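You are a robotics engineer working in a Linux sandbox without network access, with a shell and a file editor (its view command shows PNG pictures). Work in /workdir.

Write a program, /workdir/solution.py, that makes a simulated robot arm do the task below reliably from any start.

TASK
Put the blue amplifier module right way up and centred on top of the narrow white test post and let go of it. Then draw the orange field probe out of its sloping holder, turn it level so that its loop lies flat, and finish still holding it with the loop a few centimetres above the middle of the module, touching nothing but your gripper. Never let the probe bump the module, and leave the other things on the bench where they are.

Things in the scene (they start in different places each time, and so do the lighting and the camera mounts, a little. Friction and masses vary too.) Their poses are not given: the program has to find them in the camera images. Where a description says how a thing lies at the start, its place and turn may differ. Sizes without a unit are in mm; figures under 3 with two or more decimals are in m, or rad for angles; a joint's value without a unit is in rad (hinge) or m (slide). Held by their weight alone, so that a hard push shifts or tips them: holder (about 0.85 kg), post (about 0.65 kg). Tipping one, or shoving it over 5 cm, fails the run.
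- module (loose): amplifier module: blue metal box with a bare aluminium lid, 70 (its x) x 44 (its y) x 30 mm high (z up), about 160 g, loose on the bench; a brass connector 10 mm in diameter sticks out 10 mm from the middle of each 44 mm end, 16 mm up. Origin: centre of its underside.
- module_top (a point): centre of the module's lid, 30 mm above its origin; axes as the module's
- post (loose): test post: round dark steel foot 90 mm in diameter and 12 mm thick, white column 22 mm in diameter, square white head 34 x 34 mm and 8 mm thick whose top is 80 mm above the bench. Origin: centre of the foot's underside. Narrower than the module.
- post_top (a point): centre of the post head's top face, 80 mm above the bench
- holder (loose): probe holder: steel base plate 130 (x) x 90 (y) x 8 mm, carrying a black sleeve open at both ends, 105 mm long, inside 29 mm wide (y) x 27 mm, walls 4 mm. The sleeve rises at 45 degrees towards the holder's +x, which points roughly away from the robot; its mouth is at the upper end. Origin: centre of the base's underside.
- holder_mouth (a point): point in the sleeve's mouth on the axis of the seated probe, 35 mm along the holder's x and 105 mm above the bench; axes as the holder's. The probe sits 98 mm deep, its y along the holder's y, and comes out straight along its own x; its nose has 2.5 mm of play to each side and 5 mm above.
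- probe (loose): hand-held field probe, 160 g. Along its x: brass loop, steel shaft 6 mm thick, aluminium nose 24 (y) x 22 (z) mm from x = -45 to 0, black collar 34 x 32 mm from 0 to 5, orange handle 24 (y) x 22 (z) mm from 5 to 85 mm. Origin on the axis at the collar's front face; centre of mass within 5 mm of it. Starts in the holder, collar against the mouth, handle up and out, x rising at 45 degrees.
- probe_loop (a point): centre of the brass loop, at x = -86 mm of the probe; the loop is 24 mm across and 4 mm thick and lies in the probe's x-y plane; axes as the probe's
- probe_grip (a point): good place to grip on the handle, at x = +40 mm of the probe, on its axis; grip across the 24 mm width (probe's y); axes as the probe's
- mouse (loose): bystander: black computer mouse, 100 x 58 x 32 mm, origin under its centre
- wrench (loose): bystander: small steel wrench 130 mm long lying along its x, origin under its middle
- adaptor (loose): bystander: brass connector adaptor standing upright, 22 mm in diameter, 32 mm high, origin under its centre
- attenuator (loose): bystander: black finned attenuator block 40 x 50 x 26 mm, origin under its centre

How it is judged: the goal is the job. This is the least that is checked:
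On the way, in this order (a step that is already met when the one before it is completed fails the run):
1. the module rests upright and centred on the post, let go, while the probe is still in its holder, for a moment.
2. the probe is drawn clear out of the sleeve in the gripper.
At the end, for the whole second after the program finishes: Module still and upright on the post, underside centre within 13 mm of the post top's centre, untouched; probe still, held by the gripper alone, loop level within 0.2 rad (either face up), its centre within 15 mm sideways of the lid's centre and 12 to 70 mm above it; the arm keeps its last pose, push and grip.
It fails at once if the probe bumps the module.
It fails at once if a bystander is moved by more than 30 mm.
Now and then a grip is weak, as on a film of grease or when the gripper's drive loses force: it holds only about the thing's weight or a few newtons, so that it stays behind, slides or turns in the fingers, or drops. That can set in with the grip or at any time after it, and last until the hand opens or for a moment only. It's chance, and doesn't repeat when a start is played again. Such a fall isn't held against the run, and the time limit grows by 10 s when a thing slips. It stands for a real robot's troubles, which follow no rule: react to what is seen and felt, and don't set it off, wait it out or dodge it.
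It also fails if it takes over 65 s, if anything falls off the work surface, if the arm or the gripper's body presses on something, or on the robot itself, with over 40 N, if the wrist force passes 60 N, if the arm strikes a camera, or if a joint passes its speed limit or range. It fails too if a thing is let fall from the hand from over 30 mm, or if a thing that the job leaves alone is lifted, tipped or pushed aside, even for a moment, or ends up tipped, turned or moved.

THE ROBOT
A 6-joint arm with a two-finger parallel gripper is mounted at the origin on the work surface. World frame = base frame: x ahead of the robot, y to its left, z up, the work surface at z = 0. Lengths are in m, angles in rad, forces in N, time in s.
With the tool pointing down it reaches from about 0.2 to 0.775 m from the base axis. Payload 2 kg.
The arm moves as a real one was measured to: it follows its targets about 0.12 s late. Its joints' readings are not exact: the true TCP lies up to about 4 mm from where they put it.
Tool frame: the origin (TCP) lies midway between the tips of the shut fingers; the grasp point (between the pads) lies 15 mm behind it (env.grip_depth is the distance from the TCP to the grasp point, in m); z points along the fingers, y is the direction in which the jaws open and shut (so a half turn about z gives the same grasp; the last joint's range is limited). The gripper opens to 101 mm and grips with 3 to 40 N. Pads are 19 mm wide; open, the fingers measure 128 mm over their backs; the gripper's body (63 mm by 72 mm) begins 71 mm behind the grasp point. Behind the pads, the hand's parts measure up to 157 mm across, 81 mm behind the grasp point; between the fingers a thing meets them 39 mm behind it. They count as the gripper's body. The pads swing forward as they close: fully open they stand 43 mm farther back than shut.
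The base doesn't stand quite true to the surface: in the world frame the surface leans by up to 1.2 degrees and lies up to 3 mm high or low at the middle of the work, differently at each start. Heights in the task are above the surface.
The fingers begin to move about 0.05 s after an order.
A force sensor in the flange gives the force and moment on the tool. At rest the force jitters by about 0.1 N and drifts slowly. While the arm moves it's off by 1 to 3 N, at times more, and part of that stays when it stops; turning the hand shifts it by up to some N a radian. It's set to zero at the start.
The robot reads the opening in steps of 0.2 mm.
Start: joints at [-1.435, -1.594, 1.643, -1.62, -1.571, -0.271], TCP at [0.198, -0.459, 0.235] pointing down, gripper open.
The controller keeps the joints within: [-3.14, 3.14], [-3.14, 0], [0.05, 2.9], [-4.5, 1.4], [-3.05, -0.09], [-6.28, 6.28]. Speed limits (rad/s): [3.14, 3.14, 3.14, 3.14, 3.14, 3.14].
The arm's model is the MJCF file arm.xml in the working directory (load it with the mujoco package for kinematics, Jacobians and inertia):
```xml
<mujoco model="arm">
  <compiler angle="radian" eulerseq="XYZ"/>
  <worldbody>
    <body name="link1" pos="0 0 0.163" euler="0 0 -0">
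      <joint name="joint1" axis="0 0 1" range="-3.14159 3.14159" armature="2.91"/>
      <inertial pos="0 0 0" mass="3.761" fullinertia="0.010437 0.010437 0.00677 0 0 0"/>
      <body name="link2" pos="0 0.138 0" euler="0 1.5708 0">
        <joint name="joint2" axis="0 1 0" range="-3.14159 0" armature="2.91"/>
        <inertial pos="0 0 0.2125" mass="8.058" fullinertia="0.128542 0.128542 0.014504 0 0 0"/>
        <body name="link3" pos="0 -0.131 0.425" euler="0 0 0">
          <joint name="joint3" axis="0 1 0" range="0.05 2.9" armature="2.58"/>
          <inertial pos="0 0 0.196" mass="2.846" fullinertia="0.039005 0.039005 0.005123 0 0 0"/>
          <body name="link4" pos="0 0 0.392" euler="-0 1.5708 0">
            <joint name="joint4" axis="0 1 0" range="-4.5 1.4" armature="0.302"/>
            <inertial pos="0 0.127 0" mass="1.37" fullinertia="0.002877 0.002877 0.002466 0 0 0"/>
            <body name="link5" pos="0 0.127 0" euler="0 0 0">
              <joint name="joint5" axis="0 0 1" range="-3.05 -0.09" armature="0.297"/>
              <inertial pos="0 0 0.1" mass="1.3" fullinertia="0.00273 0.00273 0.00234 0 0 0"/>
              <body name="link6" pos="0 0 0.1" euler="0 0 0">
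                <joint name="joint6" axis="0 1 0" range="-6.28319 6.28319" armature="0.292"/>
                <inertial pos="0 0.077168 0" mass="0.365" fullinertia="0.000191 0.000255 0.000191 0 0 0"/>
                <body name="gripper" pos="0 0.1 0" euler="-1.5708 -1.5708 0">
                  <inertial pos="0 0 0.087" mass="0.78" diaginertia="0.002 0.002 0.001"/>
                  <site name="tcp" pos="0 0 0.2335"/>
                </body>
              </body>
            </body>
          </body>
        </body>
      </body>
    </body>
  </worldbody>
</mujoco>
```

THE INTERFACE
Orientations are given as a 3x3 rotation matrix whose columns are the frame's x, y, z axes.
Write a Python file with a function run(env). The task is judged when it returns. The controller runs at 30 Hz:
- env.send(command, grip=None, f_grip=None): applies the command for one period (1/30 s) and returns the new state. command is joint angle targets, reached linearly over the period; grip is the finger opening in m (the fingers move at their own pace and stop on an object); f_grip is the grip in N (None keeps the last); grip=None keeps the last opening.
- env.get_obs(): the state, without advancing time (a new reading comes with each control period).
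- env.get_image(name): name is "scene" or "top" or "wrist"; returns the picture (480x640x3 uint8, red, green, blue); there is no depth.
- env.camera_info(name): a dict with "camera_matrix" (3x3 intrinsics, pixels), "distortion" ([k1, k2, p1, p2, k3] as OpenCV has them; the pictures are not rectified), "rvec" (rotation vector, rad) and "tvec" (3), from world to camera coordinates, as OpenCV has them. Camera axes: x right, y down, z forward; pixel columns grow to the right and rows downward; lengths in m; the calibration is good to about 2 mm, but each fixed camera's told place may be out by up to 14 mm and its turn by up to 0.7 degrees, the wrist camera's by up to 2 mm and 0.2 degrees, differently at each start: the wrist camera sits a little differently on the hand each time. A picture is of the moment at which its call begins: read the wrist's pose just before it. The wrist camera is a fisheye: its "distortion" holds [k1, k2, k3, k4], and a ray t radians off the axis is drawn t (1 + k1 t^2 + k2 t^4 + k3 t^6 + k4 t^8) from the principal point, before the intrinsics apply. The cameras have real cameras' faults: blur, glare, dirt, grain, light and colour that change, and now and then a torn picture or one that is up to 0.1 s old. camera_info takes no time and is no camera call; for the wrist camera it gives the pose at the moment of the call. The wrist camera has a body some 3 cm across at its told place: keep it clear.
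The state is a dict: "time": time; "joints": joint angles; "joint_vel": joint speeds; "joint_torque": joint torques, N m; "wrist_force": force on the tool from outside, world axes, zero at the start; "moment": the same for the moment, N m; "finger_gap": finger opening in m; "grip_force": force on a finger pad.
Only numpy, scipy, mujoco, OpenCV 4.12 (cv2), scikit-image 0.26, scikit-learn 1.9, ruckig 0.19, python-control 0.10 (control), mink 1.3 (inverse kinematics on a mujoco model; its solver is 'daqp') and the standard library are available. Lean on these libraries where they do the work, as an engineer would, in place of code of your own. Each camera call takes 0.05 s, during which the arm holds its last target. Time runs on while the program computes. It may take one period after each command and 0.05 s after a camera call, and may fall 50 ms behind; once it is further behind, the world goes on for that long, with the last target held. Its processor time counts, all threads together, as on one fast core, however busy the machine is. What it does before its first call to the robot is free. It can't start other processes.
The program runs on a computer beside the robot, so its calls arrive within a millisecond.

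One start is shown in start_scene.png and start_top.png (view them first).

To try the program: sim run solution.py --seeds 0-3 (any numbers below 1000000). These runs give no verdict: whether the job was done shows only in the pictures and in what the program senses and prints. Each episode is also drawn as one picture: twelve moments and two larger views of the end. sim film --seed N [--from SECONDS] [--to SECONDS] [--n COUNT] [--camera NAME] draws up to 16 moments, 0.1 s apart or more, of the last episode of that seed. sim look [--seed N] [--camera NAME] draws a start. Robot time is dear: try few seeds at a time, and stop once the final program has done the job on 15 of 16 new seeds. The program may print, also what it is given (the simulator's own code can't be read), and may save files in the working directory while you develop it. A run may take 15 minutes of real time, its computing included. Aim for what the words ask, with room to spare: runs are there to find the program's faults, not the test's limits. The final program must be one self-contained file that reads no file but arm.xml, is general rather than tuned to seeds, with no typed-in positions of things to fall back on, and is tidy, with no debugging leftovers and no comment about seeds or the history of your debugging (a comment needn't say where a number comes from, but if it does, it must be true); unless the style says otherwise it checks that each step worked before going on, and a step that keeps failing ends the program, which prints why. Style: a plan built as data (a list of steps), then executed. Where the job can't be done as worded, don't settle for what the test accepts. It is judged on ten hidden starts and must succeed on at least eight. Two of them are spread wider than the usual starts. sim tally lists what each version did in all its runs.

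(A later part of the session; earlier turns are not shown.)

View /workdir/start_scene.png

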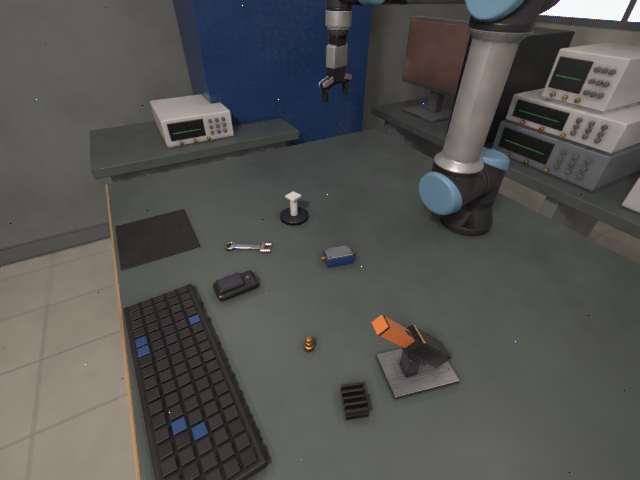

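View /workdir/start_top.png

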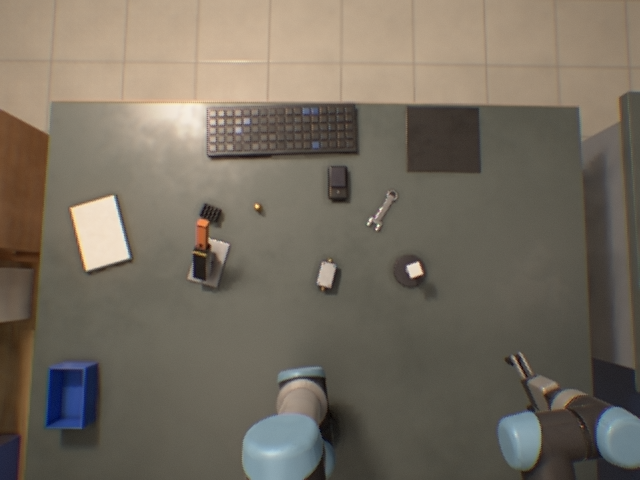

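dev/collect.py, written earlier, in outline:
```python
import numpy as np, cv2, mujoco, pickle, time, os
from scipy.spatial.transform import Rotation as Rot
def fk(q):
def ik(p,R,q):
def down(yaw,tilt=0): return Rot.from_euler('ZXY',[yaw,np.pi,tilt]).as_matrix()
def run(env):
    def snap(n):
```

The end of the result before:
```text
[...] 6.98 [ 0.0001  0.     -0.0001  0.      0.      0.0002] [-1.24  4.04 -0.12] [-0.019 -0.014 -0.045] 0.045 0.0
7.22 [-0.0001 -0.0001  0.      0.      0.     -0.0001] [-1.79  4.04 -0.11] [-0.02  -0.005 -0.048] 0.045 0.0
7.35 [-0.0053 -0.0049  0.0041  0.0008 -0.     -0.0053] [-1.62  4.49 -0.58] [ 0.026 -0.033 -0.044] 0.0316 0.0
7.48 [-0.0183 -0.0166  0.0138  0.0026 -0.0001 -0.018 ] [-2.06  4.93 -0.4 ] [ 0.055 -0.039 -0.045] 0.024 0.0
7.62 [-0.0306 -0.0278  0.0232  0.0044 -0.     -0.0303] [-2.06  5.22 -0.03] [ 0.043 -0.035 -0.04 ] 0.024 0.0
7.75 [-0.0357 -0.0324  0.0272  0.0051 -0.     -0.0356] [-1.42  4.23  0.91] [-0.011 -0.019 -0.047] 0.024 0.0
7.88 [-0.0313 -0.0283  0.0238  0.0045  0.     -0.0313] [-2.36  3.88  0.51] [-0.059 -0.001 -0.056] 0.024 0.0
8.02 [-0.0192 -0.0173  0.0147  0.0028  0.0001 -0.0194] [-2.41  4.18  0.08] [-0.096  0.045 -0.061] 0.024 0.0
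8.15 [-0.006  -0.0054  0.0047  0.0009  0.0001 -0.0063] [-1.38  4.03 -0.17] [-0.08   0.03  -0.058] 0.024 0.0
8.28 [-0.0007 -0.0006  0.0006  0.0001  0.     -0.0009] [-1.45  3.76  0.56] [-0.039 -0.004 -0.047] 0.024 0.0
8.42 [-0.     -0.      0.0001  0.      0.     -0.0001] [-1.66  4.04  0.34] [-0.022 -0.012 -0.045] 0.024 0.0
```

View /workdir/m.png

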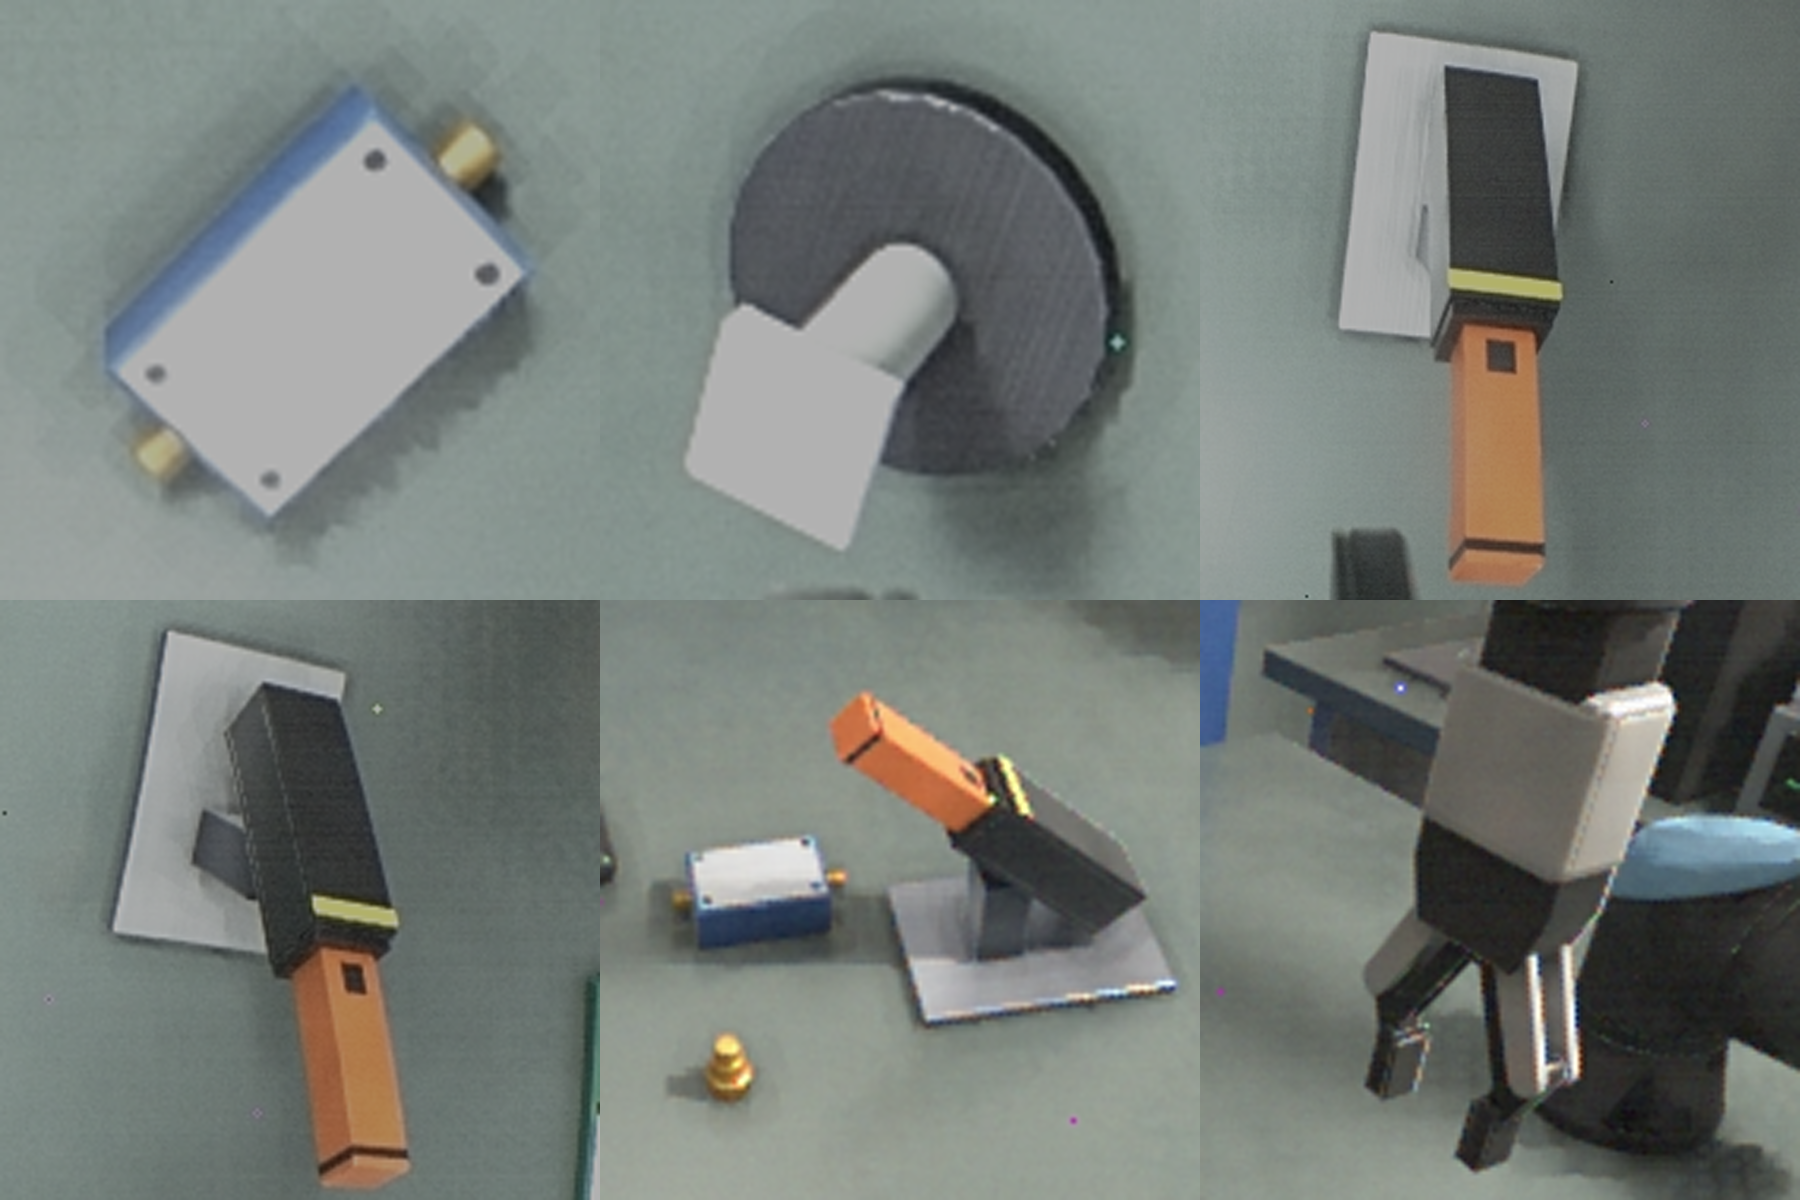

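```bash
cd /workdir; cat > dev/p1.py <<'E'
"""Stand the amplifier module on the test post, then hold the field probe's loop above it.

Things are found by colour and then measured by fitting their edges to wrist-camera pictures.
PLAN, at the end of the file, lists the steps and where to resume when one of them fails.
Poses are 4x4 matrices; units are m, rad, N and s.
"""
from dataclasses import dataclass, field
from functools import cached_property, lru_cache
from itertools import product
from typing import Callable, NamedTuple

import cv2
import mujoco
import numpy as np
from scipy.interpolate import CubicSpline
from scipy.spatial import ConvexHull
from skimage.feature import peak_local_max

cv2.setNumThreads(1)


class StepFailed(Exception):
    """A step's check did not pass."""


# ---------------------------------------------------------------- poses

def shift(x=0.0, y=0.0, z=0.0):
    pose = np.eye(4)
    pose[:3, 3] = x, y, z
    return pose


def turn(x=0.0, y=0.0, z=0.0):
    """The rotation with rotation vector (x, y, z)."""
    pose = np.eye(4)
    pose[:3, :3] = cv2.Rodrigues(np.array([x, y, z], float))[0]
    return pose


def apply(pose, points):
    return np.asarray(points) @ pose[:3, :3].T + pose[:3, 3]


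def offset(start, end):
    """Shift and rotation vector, in world axes, from one pose to another."""
    quat, rotvec = np.empty(4), np.empty(3)
    mujoco.mju_mat2Quat(quat, (end[:3, :3] @ start[:3, :3].T).ravel())
    mujoco.mju_quat2Vel(rotvec, quat, 1.0)
    return np.concatenate([end[:3, 3] - start[:3, 3], rotvec])


def moved(pose, step):
    """The pose after an offset()."""
    result = turn(*step[3:]) @ pose
    result[:3, 3] = pose[:3, 3] + step[:3]
    return result


def heading(pose):
    return np.arctan2(pose[1, 0], pose[0, 0])


def lean(pose):
    """Angle between the pose's z axis and the vertical."""
    return np.arccos(np.clip(pose[2, 2], -1, 1))


inverse = np.linalg.inv
norm = np.linalg.norm


# ---------------------------------------------------------------- shapes

def box(x, y, z):
    """Corners of a box, from its ranges in mm."""
    return np.array(list(product(x, y, z))) / 1000


def cylinder(diameter, z, sides=24):
    angles = np.arange(sides) * 2 * np.pi / sides
    return np.array([(diameter / 2 * np.cos(a), diameter / 2 * np.sin(a), h)
                     for a in angles for h in z]) / 1000


class Shape:
    """A union of convex parts, with points sampled along their edges.

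    Swatches are (point, normal, sign): surface points that have (+1) or lack (-1) the colour.
    """

    def __init__(self, parts, colour=None, swatches=(), spacing=0.005):
        self.parts, self.colour, self.swatches = parts, colour, swatches
        self.planes, rows = [], []
        for hull in map(ConvexHull, parts):
            self.planes.append(np.unique(hull.equations.round(7), axis=0))
            for face, corner in product(range(hull.nsimplex), range(3)):
                other = hull.neighbors[face, corner]
                normals = hull.equations[[face, other], :3]
                if other < face or normals[0] @ normals[1] > 0.999:
                    continue
                a, b = hull.points[np.delete(hull.simplices[face], corner)]
                count = max(1, round(norm(b - a) / spacing))
                rows += [(a + (b - a) * (i + 0.5) / count, (b - a) / norm(b - a), *normals)
                         for i in range(count)]
        self.points, self.tangents, self.left, self.right = np.array(rows).transpose(1, 0, 2)
        self.sharp = (self.left * self.right).sum(1) < 0.7

    def distance(self, points):
        """Lower bound on the distance of points from the shape; negative inside."""
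        return np.min([(p[:, :3] @ points.T + p[:, 3:]).max(0) for p in self.planes], axis=0)

    def hides(self, points, eye):
        """Which of the points the shape hides from the eye."""
        hidden = np.zeros(len(points), bool)
        for planes in self.planes:
            start = planes[:, :3] @ points.T + planes[:, 3:] + 3e-4
            slope = planes[:, :3] @ (eye - points).T + 1e-12
            crossing = -start / slope
            enter = np.where(slope < 0, crossing, 0).max(0).clip(0)
            hidden |= enter < np.where(slope > 0, crossing, 1).min(0)
        return hidden


def face_swatches(corners, sign_of):
    """Four swatches on each face of a box."""
    centre, half = corners.mean(0), np.ptp(corners, axis=0) / 2
    return [(centre + half * (n + u * np.roll(n, 1) + v * np.roll(n, 2)), n, sign_of(n))
            for n in np.vstack([np.eye(3), -np.eye(3)]) for u in (-0.5, 0.5) for v in (-0.5, 0.5)]


ALONG_X = turn(y=np.pi / 2)
MODULE_WIDTH, MODULE_HEIGHT, POST_HEIGHT, HANDLE_WIDTH = 0.044, 0.030, 0.080, 0.024
LOOP = shift(x=-0.086)
SEAT = shift(0.035, 0, 0.105) @ turn(y=-np.pi / 4)      # the probe's pose in the holder

MODULE_BODY = np.vstack([box((-35, 35), (-22, 22), (0,)), box((-34, 34), (-21, 21), (30,))])
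MODULE = Shape([MODULE_BODY] + [apply(shift(z=0.016) @ ALONG_X, cylinder(10, ends, 10))
                                for ends in ((-45, -35), (35, 45))],
               "blue", face_swatches(MODULE_BODY, lambda n: -1 if n[2] > 0 else 1), spacing=0.004)
POST = Shape([cylinder(90, (0, 12), 40), cylinder(22, (12, 72), 12),
              box((-17, 17), (-17, 17), (72, 80))], spacing=0.004)
HANDLE, NOSE = box((5, 85), (-12, 12), (-11, 11)), box((-45, 0), (-12, 12), (-11, 11))
COLLAR = box((0, 5), (-17, 17), (-16, 16))
PROBE = Shape([HANDLE, COLLAR, NOSE, apply(ALONG_X, cylinder(6, (-74, -45), 10)),
               apply(LOOP, cylinder(24, (-2, 2), 16))],
              "orange", face_swatches(HANDLE, lambda n: 1) + face_swatches(NOSE, lambda n: -1),
              spacing=0.004)
HOLDER = Shape([box((-65, 65), (-45, 45), (0, 8)),
                apply(SEAT, box((-105, 0), (-18.5, 18.5), (-15, 20)))])
LOADED_HOLDER = Shape(HOLDER.parts + [apply(SEAT, HANDLE), apply(SEAT, COLLAR)], "orange",
                      [(apply(SEAT, p), SEAT[:3, :3] @ n, s)
                       for p, n, s in face_swatches(HANDLE, lambda n: 1)])


def pad_setback(gap):
    """How far the pads stand behind their shut place; they swing on 55 mm links."""
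    return 0.055 * (0.998 - np.sqrt(1 - (0.058 + min(gap, 0.101) / 0.11) ** 2))


@lru_cache(maxsize=None)
def hand_shape(gap_mm):
    """The hand in the tool frame: body, wrist, and each finger's pad, knuckle and link."""
    inner, tip = gap_mm / 2, -1000 * pad_setback(gap_mm / 1000)
    pad = box((-10, 10), (inner, inner + 14), (tip - 30, tip))
    knuckle = box((-14, 14), (inner + 2, inner + 29), (tip - 60, tip - 44))
    finger = [pad, np.vstack([pad[pad[:, 2] < (tip - 1) / 1000], knuckle]),
              np.vstack([knuckle, box((-14, 14), (2, 30), (-112, -100))])]
    return Shape([box((-33, 33), (-37, 37), (-190, -86)), cylinder(90, (-330, -190), 8)]
                 + finger + [part * (1, -1, 1) for part in finger], spacing=0.012)


# ---------------------------------------------------------------- vision

class View:
    """A picture with its calibration. `blockers` are (shape, pose) pairs that may hide things."""

    def __init__(self, image, info, fisheye, blockers=()):
        self.image, self.fisheye, self.blockers = image, fisheye, list(blockers)
        self.matrix, self.distortion = np.array(info["camera_matrix"]), np.array(info["distortion"])
        self.from_world = shift(*info["tvec"]) @ turn(*info["rvec"])
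        self.eye = inverse(self.from_world)[:3, 3]

    def project(self, points):
        local = apply(self.from_world, points)
        xy = local[..., :2] / np.maximum(local[..., 2:], 1e-3)
        radius = np.hypot(xy[..., :1], xy[..., 1:]) + 1e-9
        if self.fisheye:
            drawn, terms = np.arctan(radius), self.distortion
        else:
            drawn, terms = np.minimum(radius, 1.3), self.distortion[[0, 1, 4]]
        drawn = drawn * np.polyval([*terms[::-1], 1], drawn ** 2)
        return xy * (drawn / radius) * np.diag(self.matrix)[:2] + self.matrix[:2, 2]

    def sees(self, points, shape, pose):
        """Which points, given in the frame of the shape, are in the picture and not hidden."""
        world = apply(pose, points)
        pixels = self.project(world)
        seen = ((pixels > 3) & (pixels < np.array(self.image.shape[1::-1]) - 4)).all(1)
        for blocker, place in [(shape, pose)] + self.blockers:
            back = inverse(place)
            seen[seen] = ~blocker.hides(apply(back, world[seen]), apply(back, self.eye))
        return seen

    def edges(self, shape, pose):
        """The shape's visible edge points: in the world, in pixels, and their picture normals."""
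        sight = apply(inverse(pose), self.eye) - shape.points
        left, right = (sight * shape.left).sum(1) > 0, (sight * shape.right).sum(1) > 0
        index = np.flatnonzero(np.where(shape.sharp, left | right, left ^ right))
        index = index[self.sees(shape.points[index], shape, pose)]
        world = apply(pose, shape.points[index])
        pixels = self.project(world)
        along = self.project(world + 1e-4 * shape.tangents[index] @ pose[:3, :3].T) - pixels
        along /= norm(along, axis=1, keepdims=True) + 1e-12
        return world, pixels, along[:, ::-1] * (1, -1)

    def pixel_rates(self, world):
        """Pixels per metre for a shift of each point along x, y and z: (points, 3, 2)."""
        return (self.project(world[:, None] + 1e-4 * np.eye(3)) - self.project(world)[:, None]) / 1e-4

    @cached_property
    def gradients(self):
        smooth = cv2.GaussianBlur(self.image, (0, 0), 0.7)
        return [cv2.Sobel(smooth, cv2.CV_32F, dx, 1 - dx, scale=1 / 8) for dx in (1, 0)]

    @cached_property
    def edge_floor(self):
        """Gradient at which an edge stands out from the grain."""
        return max(4.0, 4 * float(np.median(norm(self.gradients[0][::7, ::7], axis=2))))

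    @cached_property
    def edge_maps(self):
        """Blurred evidence, 0 to 1, for an edge across each of eight directions."""
        gx, gy = self.gradients
        xx, xy, yy = (cv2.transform(p, np.ones((1, 3))) for p in (gx * gx, gx * gy, gy * gy))
        scale = 1 / (xx + yy + 2 * self.edge_floor ** 2)
        cos, sin = (xx - yy) * scale, 2 * xy * scale
        return np.array([cv2.GaussianBlur(np.maximum(cv2.addWeighted(
            cos, np.cos(a), sin, np.sin(a), 0), 0) ** 2, (7, 7), 1.2)
            for a in np.arange(8) * np.pi / 4])

    @cached_property
    def colours(self):
        """Maps of blueness and orangeness, 0 to 1, and of log brightness."""
        bench = np.median(self.image[120:300:6, 160:480:6], axis=(0, 1))
        red, green, blue = cv2.split(cv2.transform(cv2.GaussianBlur(self.image, (0, 0), 1.0),
                                                   np.diag(1 / bench)))
        return {"blue": np.clip(((blue - np.maximum(red, green)) / (blue + 0.3) - 0.07) / 0.12, 0, 1),
                "orange": np.clip(((red - np.maximum(blue, 0.9 * green)) / (red + 0.3) - 0.15) / 0.15, 0, 1),
                "bright": np.log(red + green + blue + 0.3)}

    def plan_view(self, colour, height):
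        """A colour map redrawn on GRID, as if everything lay at the given height."""
        pixels = self.project(GRID + (0, 0, height)).astype(np.float32)
        return cv2.remap(self.colours[colour], pixels, None, cv2.INTER_LINEAR)


CELL = 0.005
GRID = np.stack(np.meshgrid(np.arange(0.1, 0.8, CELL), np.arange(-0.6, 0.6, CELL), 0, indexing="ij"),
                axis=-1)[:, :, 0]
REACHABLE = np.abs(norm(GRID, axis=2) - 0.49) < 0.27


def ring_mean(plan, inner, outer):
    steps = np.arange(-round(outer / CELL), round(outer / CELL) + 1) * CELL
    radius = np.hypot(*np.meshgrid(steps, steps))
    ring = ((radius >= inner) & (radius <= outer)).astype(np.float32)
    return cv2.filter2D(plan, -1, ring / ring.sum())


def colour_cue(colour, height):
    return lambda view: ring_mean(view.plan_view(colour, height), 0, 0.03)


def post_cue(view):
    """A head brighter than the bench, over a foot darker than the bench."""
    low = view.plan_view("bright", 0.010)
    bench, foot = ring_mean(low, 0.052, 0.065), ring_mean(low, 0.022, 0.041)
    head = ring_mean(view.plan_view("bright", POST_HEIGHT), 0, 0.011)
    return np.sqrt((head - bench).clip(0) * (bench - foot).clip(0))


def likely_places(cue, views, count=3):
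    """The places on which the views' cues agree best, allowing for poor calibration."""
    votes = sum(np.sqrt(cv2.GaussianBlur(cue(view).clip(0), (0, 0), 0.012 / CELL)) for view in views)
    peaks = peak_local_max(votes * REACHABLE, min_distance=8, num_peaks=count, exclude_border=False)
    return [GRID[i, j] for i, j in peaks]


def slide(shape, pose, view, radius, step):
    """Slide a shape over the bench to its best edge match. Returns (score, pose)."""
    world, pixels, normals = view.edges(shape, pose)
    if len(world) < 20:
        return 0.0, pose
    keep = np.linspace(0, len(world) - 1, min(len(world), 70)).astype(int)
    steps = np.arange(-radius, radius + step / 2, step)
    shifts = np.stack(np.meshgrid(steps, steps), -1).reshape(-1, 2)
    spots = (pixels[keep, None] + 0.5 + shifts @ view.pixel_rates(world[keep])[:, :2]).astype(int)
    bins = np.round(np.arctan2(normals[keep, 1], normals[keep, 0]) * 8 / np.pi).astype(int) % 8
    _, rows, columns = view.edge_maps.shape
    scores = view.edge_maps.take((bins[:, None] * rows + spots[..., 1]) * columns + spots[..., 0],
                                 mode="clip").mean(0)
    return scores.max(), shift(*shifts[scores.argmax()]) @ pose


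def edge_matches(shape, pose, view, reach):
    """For each visible edge point: its pose Jacobian, the pixels to the picture's edge, a weight."""
    world, pixels, normals = view.edges(shape, pose)
    if not len(world):
        return np.zeros((0, 6)), np.zeros(0), np.zeros(0)
    steps = np.arange(-2.5 * reach - 1, 2.5 * reach + 1.01, 0.5)
    spots = (pixels[:, None] + steps[:, None] * normals[:, None]).astype(np.float32)
    gx, gy = (cv2.remap(g, spots, None, cv2.INTER_CUBIC) for g in view.gradients)
    across = norm(gx * normals[:, :1, None] + gy * normals[:, 1:, None], axis=2)
    before, here, after = across[:, :-2], across[:, 1:-1], across[:, 2:]
    total = (gx * gx + gy * gy).sum(2)[:, 1:-1]
    strength = (here ** 2 / (total + 2 * view.edge_floor ** 2)) ** 2 * ((here > before) & (here >= after))
    found = steps[1:-1] + 0.25 * (after - before) / np.maximum(2 * here - before - after, 1e-6)
    merit = strength * np.exp(-0.5 * np.minimum((found / reach) ** 2, 50))
    best = np.arange(len(world)), (merit * np.sqrt(here)).argmax(1)
    rates = (view.pixel_rates(world) * normals[:, None]).sum(2)
    return np.hstack([rates, np.cross(world - pose[:3, 3], rates)]), found[best].clip(-20, 20), merit[best]


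def colour_match(shape, pose, views):
    """How well the shape's swatches agree with the pictures, -1 to 1."""
    if not shape.swatches:
        return 0.0
    points, normals, signs = map(np.array, zip(*shape.swatches))
    agreement = area = 0.0
    for view in views:
        sight = apply(inverse(pose), view.eye) - points
        facing = ((sight * normals).sum(1) / norm(sight, axis=1)).clip(0)
        seen = view.sees(points + 0.001 * normals, shape, pose)
        u, v = view.project(apply(pose, points[seen])).round().astype(int).T
        agreement += facing[seen] @ (signs[seen] * (2 * view.colours[shape.colour][v, u] - 1))
        area += facing[seen].sum()
    return agreement / max(area, 1.0)


class Fit(NamedTuple):
    pose: np.ndarray
    support: float      # share of the visible outline that the pictures confirm
    colour: float

    @property
    def merit(self):
        return self.support + 0.2 * self.colour


def refine(shape, guess, views, spread, reaches=(4, 3, 2, 1.5, 1, 1), axes=np.eye(4)):
    """Fit a shape's edges to the views. `spread` is the guess's uncertainty along and about `axes`."""
    whiten = np.kron(np.eye(2), axes[:3, :3].T) / np.array(spread)[:, None]
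    pose = guess
    for reach in reaches:
        jacobian, errors, weights = map(np.concatenate, zip(
            *(edge_matches(shape, pose, view, reach) for view in views)))
        root = np.sqrt(weights) / (1.5 * reach)
        step = np.linalg.lstsq(np.vstack([jacobian * root[:, None], whiten]),
                               np.concatenate([errors * root, whiten @ offset(pose, guess)]))[0]
        pose = moved(pose, step)
    return Fit(pose, weights.sum() / max(len(weights), 40), colour_match(shape, pose, views))


def search(shape, guesses, views, spread, radius, keep=3):
    """Slide each guess over the bench in each view, refine the best few, and return the best fit."""
    fits = []
    for view in views:
        slid = sorted((slide(shape, guess, view, radius, 0.003) for guess in guesses),
                      key=lambda match: -match[0])
        fits += [refine(shape, pose, views, spread) for _, pose in slid[:keep]]
    return max(fits, key=lambda fit: fit.merit)


def spun(place, rests, span, step):
    """Guesses at a place: each way of resting, at headings `step` apart over `span`."""
    return [shift(*place) @ turn(z=yaw) @ rest for rest in rests for yaw in np.arange(0, span, step)]


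ON_BENCH = (0.02, 0.02, 0.005, 0.012, 0.012, 0.2)

E
cat > dev/draw.py <<'E'
import cv2,numpy as np
def overlay(view,items,size=400,z=None):
    shape,pose=items[0]
    w,px,n=view.edges(shape,pose)
    if len(px)==0: return np.zeros((size,size,3),np.uint8)
    c=(px.min(0)+px.max(0))/2; s=size/(np.ptp(px,axis=0).max()*1.3+20)
    M=np.array([[s,0,size/2-s*c[0]],[0,s,size/2-s*c[1]]])
    im=cv2.warpAffine(view.image.clip(0,255).astype(np.uint8)[...,::-1].copy(),M,(size,size),flags=cv2.INTER_CUBIC)
    for shape,pose in items:
        for p in view.edges(shape,pose)[1]: cv2.circle(im,tuple(np.round((p*s+M[:,2])*16).astype(int)),20,(0,0,255),-1,cv2.LINE_AA,4)
    return im
def tile(ims,n):
    ims=list(ims)
    while len(ims)%n: ims.append(np.zeros_like(ims[0]))
    return np.vstack([np.hstack(ims[i:i+n]) for i in range(0,len(ims),n)])
E
cat > dev/t1.py <<'E'
import sys,pickle,glob,time; sys.path.insert(0,'dev')
from p1 import *; from draw import *; from collect import fk
np.set_printoptions(precision=4,suppress=True,linewidth=200)
ims=[]
for f in sorted(glob.glob('data/c*')):
    rec,_=pickle.load(open(f,'rb'))
    def V(r):
        p,R=fk(r['obs']['joints']); T=np.eye(4); T[:3,:3]=R; T[:3,3]=p
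        return View(r['img'].astype(np.float32),r['info'],r['name']=='wrist',[(hand_shape(round(r['obs']['finger_gap']*1000)),T)] if r['name']=='wrist' else [])
    W=[V(r) for r in rec if r['name']=='wrist']; F=[V(rec[0]),V(rec[1])]; S=[W[0],W[3]]
    for name,shape,cue,rests,span,step,k in [('mod',MODULE,colour_cue('blue',.02),[np.eye(4)],np.pi,.13,3),('post',POST,post_cue,[np.eye(4)],np.pi/2,.2,2),('hold',LOADED_HOLDER,colour_cue('orange',.135),[shift(-.065)],2*np.pi,.07,4)]:
        t=time.process_time(); P=likely_places(cue,F+S); t1=time.process_time()-t
        for i,p in enumerate(P):
            t=time.process_time(); fit=search(shape,spun(p,rests,span,step),S,ON_BENCH,.03)
            print(name,p,fit.pose[:3,3],round(heading(fit.pose),3),np.round(fit[1:],2),round(t1,2),round(time.process_time()-t,2))
            if i==0:
                for v in W[1:]:
                    g=refine(shape,fit.pose,[v],ON_BENCH); print('     ',offset(fit.pose,g.pose),np.round(g[1:],2))
                g=refine(shape,fit.pose,[W[k]],ON_BENCH); ims.append(overlay(W[k],[(shape,g.pose)],500))
    im=W[4].image.astype(np.uint8)[...,::-1].copy(); h,T=W[4].blockers[0]
    for p in W[4].project(apply(T,h.points)): cv2.circle(im,tuple(p.astype(int).clip(-999,999).tolist()),1,(0,0,255),-1)
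    ims.append(cv2.resize(im[:,80:560],(500,500)))
cv2.imwrite('m.png',tile(ims,4))
E
OMP_NUM_THREADS=1 python dev/t1.py
```

View /workdir/m.png

```text
mod [ 0.415 -0.1    0.   ] [ 0.4115 -0.1239 -0.0049] 2.362 [0.67 0.88] 0.07 0.46
      [ 0.0001 -0.0002 -0.0002 -0.0066  0.0044 -0.0065] [0.7  0.92]
      [ 0.0032  0.0015 -0.0024  0.0014 -0.006   0.0054] [0.58 0.94]
      [ 0.0001 -0.0006 -0.0018 -0.0004 -0.0026  0.0077] [0.67 0.85]
      [-0.0013 -0.0026 -0.0008 -0.0028 -0.0075  0.0165] [0.61 0.82]
      [-0.0003 -0.0029 -0.0021 -0.005  -0.0032  0.0089] [0.62 0.94]
mod [ 0.5   -0.345  0.   ] [ 0.5021 -0.3527  0.0015] 0.382 [ 0.23 -0.1 ] 0.07 0.31
mod [0.1   0.595 0.   ] [0.1   0.595 0.   ] 0.0 [0. 0.] 0.07 0.12
post [ 0.475 -0.34   0.   ] [ 0.4731 -0.3427 -0.0034] 1.065 [0.69 0.  ] 0.05 0.24
      [-0.0002  0.0007  0.0007  0.007  -0.0015 -0.0171] [0.67 0.  ]
      [ 0.0024  0.0007 -0.0005 -0.0023  0.0009  0.0254] [0.64 0.  ]
      [ 0.0005 -0.002  -0.0021 -0.0044 -0.0016 -0.0003] [0.74 0.  ]
      [0. 0. 0. 0. 0. 0.] [0. 0.]
      [-0.0008 -0.0021  0.0001  0.     -0.      0.0012] [0.17 0.  ]
post [ 0.405 -0.11   0.   ] [ 0.4163 -0.1224 -0.0055] 0.753 [0.17 0.  ] 0.05 0.26
post [0.485 0.33  0.   ] [0.4976 0.3636 0.0011] 0.465 [0.11 0.  ] 0.05 0.26
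hold [0.46  0.275 0.   ] [ 0.4036  0.2875 -0.0065] -0.093 [0.59 1.  ] 0.02 0.79
      [ 0.0008  0.0022 -0.0041  0.0036 -0.0034  0.0037] [0.61 1.  ]
      [ 0.0003  0.0061  0.0004 -0.0001 -0.0001  0.0377] [0.02 0.  ]
      [-0.0002  0.0018 -0.0026 -0.006   0.0024 -0.0017] [0.63 1.  ]
      [-0.0017 -0.0009 -0.0034 -0.0001 -0.0024 -0.0005] [0.68 0.96]
      [-0.0004  0.0007 -0.0043  0.0053 -0.0029  0.0017] [0.64 0.95]
hold [0.675 0.22  0.   ] [ 0.7378  0.2037 -0.0062] -3.108 [ 0.41 -1.  ] 0.02 0.69
hold [0.585 0.115 0.   ] [0.6634 0.1632 0.0005] -2.494 [ 0.07 -0.13] 0.02 0.69
mod [0.44 0.04 0.  ] [ 0.4287  0.0195 -0.0063] 2.228 [0.54 0.81] 0.05 0.37
      [ 0.0011 -0.0008 -0.0034 -0.0054  0.0018 -0.0038] [0.53 0.7 ]
      [ 0.0026  0.0032  0.0013 -0.0077  0.0083  0.002 ] [0.59 0.63]
      [ 0.      0.0002 -0.0012 -0.0053 -0.0004 -0.0064] [0.6  0.91]
      [-0.0013 -0.0055 -0.001   0.0028 -0.0013 -0.0035] [0.59 0.98]
      [ 0.0008 -0.0035 -0.002   0.0075 -0.0096  0.0147] [0.65 1.  ]
mod [ 0.39  -0.305  0.   ] [ 0.3714 -0.3151 -0.0004] 1.824 [0.18 0.01] 0.05 0.38
mod [0.345 0.28  0.   ] [ 0.3601  0.2921 -0.0011] -0.091 [0.19 0.24] 0.05 0.4
post [ 0.39 -0.31  0.  ] [ 0.3832 -0.3199  0.0029] 0.858 [0.76 0.  ] 0.05 0.24
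      [ 0.0001 -0.0002 -0.0003 -0.0028  0.0015  0.0001] [0.75 0.  ]
      [ 0.0018  0.0021  0.0021 -0.0112  0.0035 -0.009 ] [0.68 0.  ]
      [-0.0001 -0.0006 -0.0006 -0.0037  0.001   0.0008] [0.81 0.  ]
      [0. 0. 0. 0. 0. 0.] [0. 0.]
      [0. 0. 0. 0. 0. 0.] [0. 0.]
post [0.635 0.12  0.   ] [ 0.6386  0.143  -0.0007] -0.028 [0.19 0.  ] 0.05 0.22
post [0.34  0.295 0.   ] [ 0.3496  0.2881 -0.0001] 0.103 [0.12 0.  ] 0.05 0.26
hold [0.415 0.3   0.   ] [ 0.3596  0.2692 -0.0017] 0.626 [0.53 0.54] 0.02 0.84
      [ 0.0009  0.0022 -0.0056 -0.0019 -0.003   0.0047] [0.6  0.91]
      [ 0.0003  0.0056  0.0003 -0.0001  0.     -0.0162] [0.05 0.  ]
      [-0.0004  0.0018 -0.002  -0.0037  0.0039  0.0104] [0.5 0. ]
      [-0.0009 -0.0026 -0.0024 -0.0123 -0.0042 -0.0004] [0.71 0.93]
      [ 0.0002 -0.0014 -0.0022 -0.0072 -0.0048  0.0008] [0.68 0.13]
hold [ 0.1 -0.6  0. ] [ 0.035 -0.6    0.   ] 0.0 [0. 0.] 0.02 0.26
hold [0.695 0.3   0.   ] [0.7819 0.2388 0.001 ] 2.671 [ 0.2 -1. ] 0.02 0.75
mod [0.58  0.055 0.   ] [ 0.6002  0.0466 -0.0057] 2.858 [0.52 0.85] 0.05 0.38
      [ 0.0009 -0.0004 -0.0025  0.0028 -0.0011  0.0046] [0.56 0.84]
      [ 0.0008  0.0007  0.0026  0.0095  0.     -0.0255] [0.53 1.  ]
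      [ 0.0003  0.0005  0.0001  0.0022 -0.0009 -0.0015] [0.57 0.79]
      [-0.0012 -0.0035  0.0011  0.      0.0035  0.0134] [0.57 0.62]
      [ 0.0013 -0.0015  0.0002 -0.0007  0.0007  0.0291] [0.18 1.  ]
mod [ 0.37 -0.23  0.  ] [ 0.3656 -0.2408  0.0027] 2.915 [0.22 0.22] 0.05 0.37
mod [ 0.185 -0.56   0.   ] [ 0.185 -0.56   0.   ] 0.0 [0. 0.] 0.05 0.12
post [ 0.375 -0.25   0.   ] [ 0.3719 -0.2609 -0.0009] -0.182 [0.65 0.  ] 0.06 0.27
      [ 0.      0.0005  0.0014  0.0018 -0.0003  0.0178] [0.65 0.  ]
      [ 0.0037  0.002  -0.0017  0.0022 -0.0057 -0.0206] [0.51 0.  ]
      [-0.0002  0.0003  0.0002 -0.0013  0.0032 -0.042 ] [0.68 0.  ]
      [0. 0. 0. 0. 0. 0.] [0. 0.]
      [-0.0001 -0.003  -0.0009 -0.0055 -0.0025  0.0221] [0.79 0.  ]
post [0.685 0.265 0.   ] [ 0.6823  0.272  -0.0007] 1.192 [0.18 0.  ] 0.06 0.29
post [0.565 0.105 0.   ] [ 0.5817  0.078  -0.0017] 1.327 [0.21 0.  ] 0.06 0.27
hold [0.545 0.11  0.   ] [0.4843 0.1299 0.0008] -0.301 [ 0.63 -0.58] 0.03 0.81
      [ 0.0015  0.0005 -0.004   0.0024  0.0009  0.0015] [ 0.67 -0.71]
      [ 0.0029  0.0027 -0.0033 -0.0091 -0.0016 -0.0048] [0.7  0.18]
      [ 0.0001  0.001  -0.0012  0.002   0.0058  0.0036] [ 0.68 -0.42]
      [ 0.0003 -0.0038 -0.0061 -0.0017 -0.007  -0.0072] [0.71 0.  ]
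      [ 0.0007 -0.0022 -0.0044 -0.0042  0.0003 -0.0019] [0.69 0.  ]
hold [ 0.115 -0.6    0.   ] [ 0.05 -0.6   0.  ] 0.0 [0. 0.] 0.03 0.25
hold [0.745 0.15  0.   ] [ 0.8354  0.1461 -0.0008] -3.122 [ 0.46 -0.18] 0.03 0.58
```

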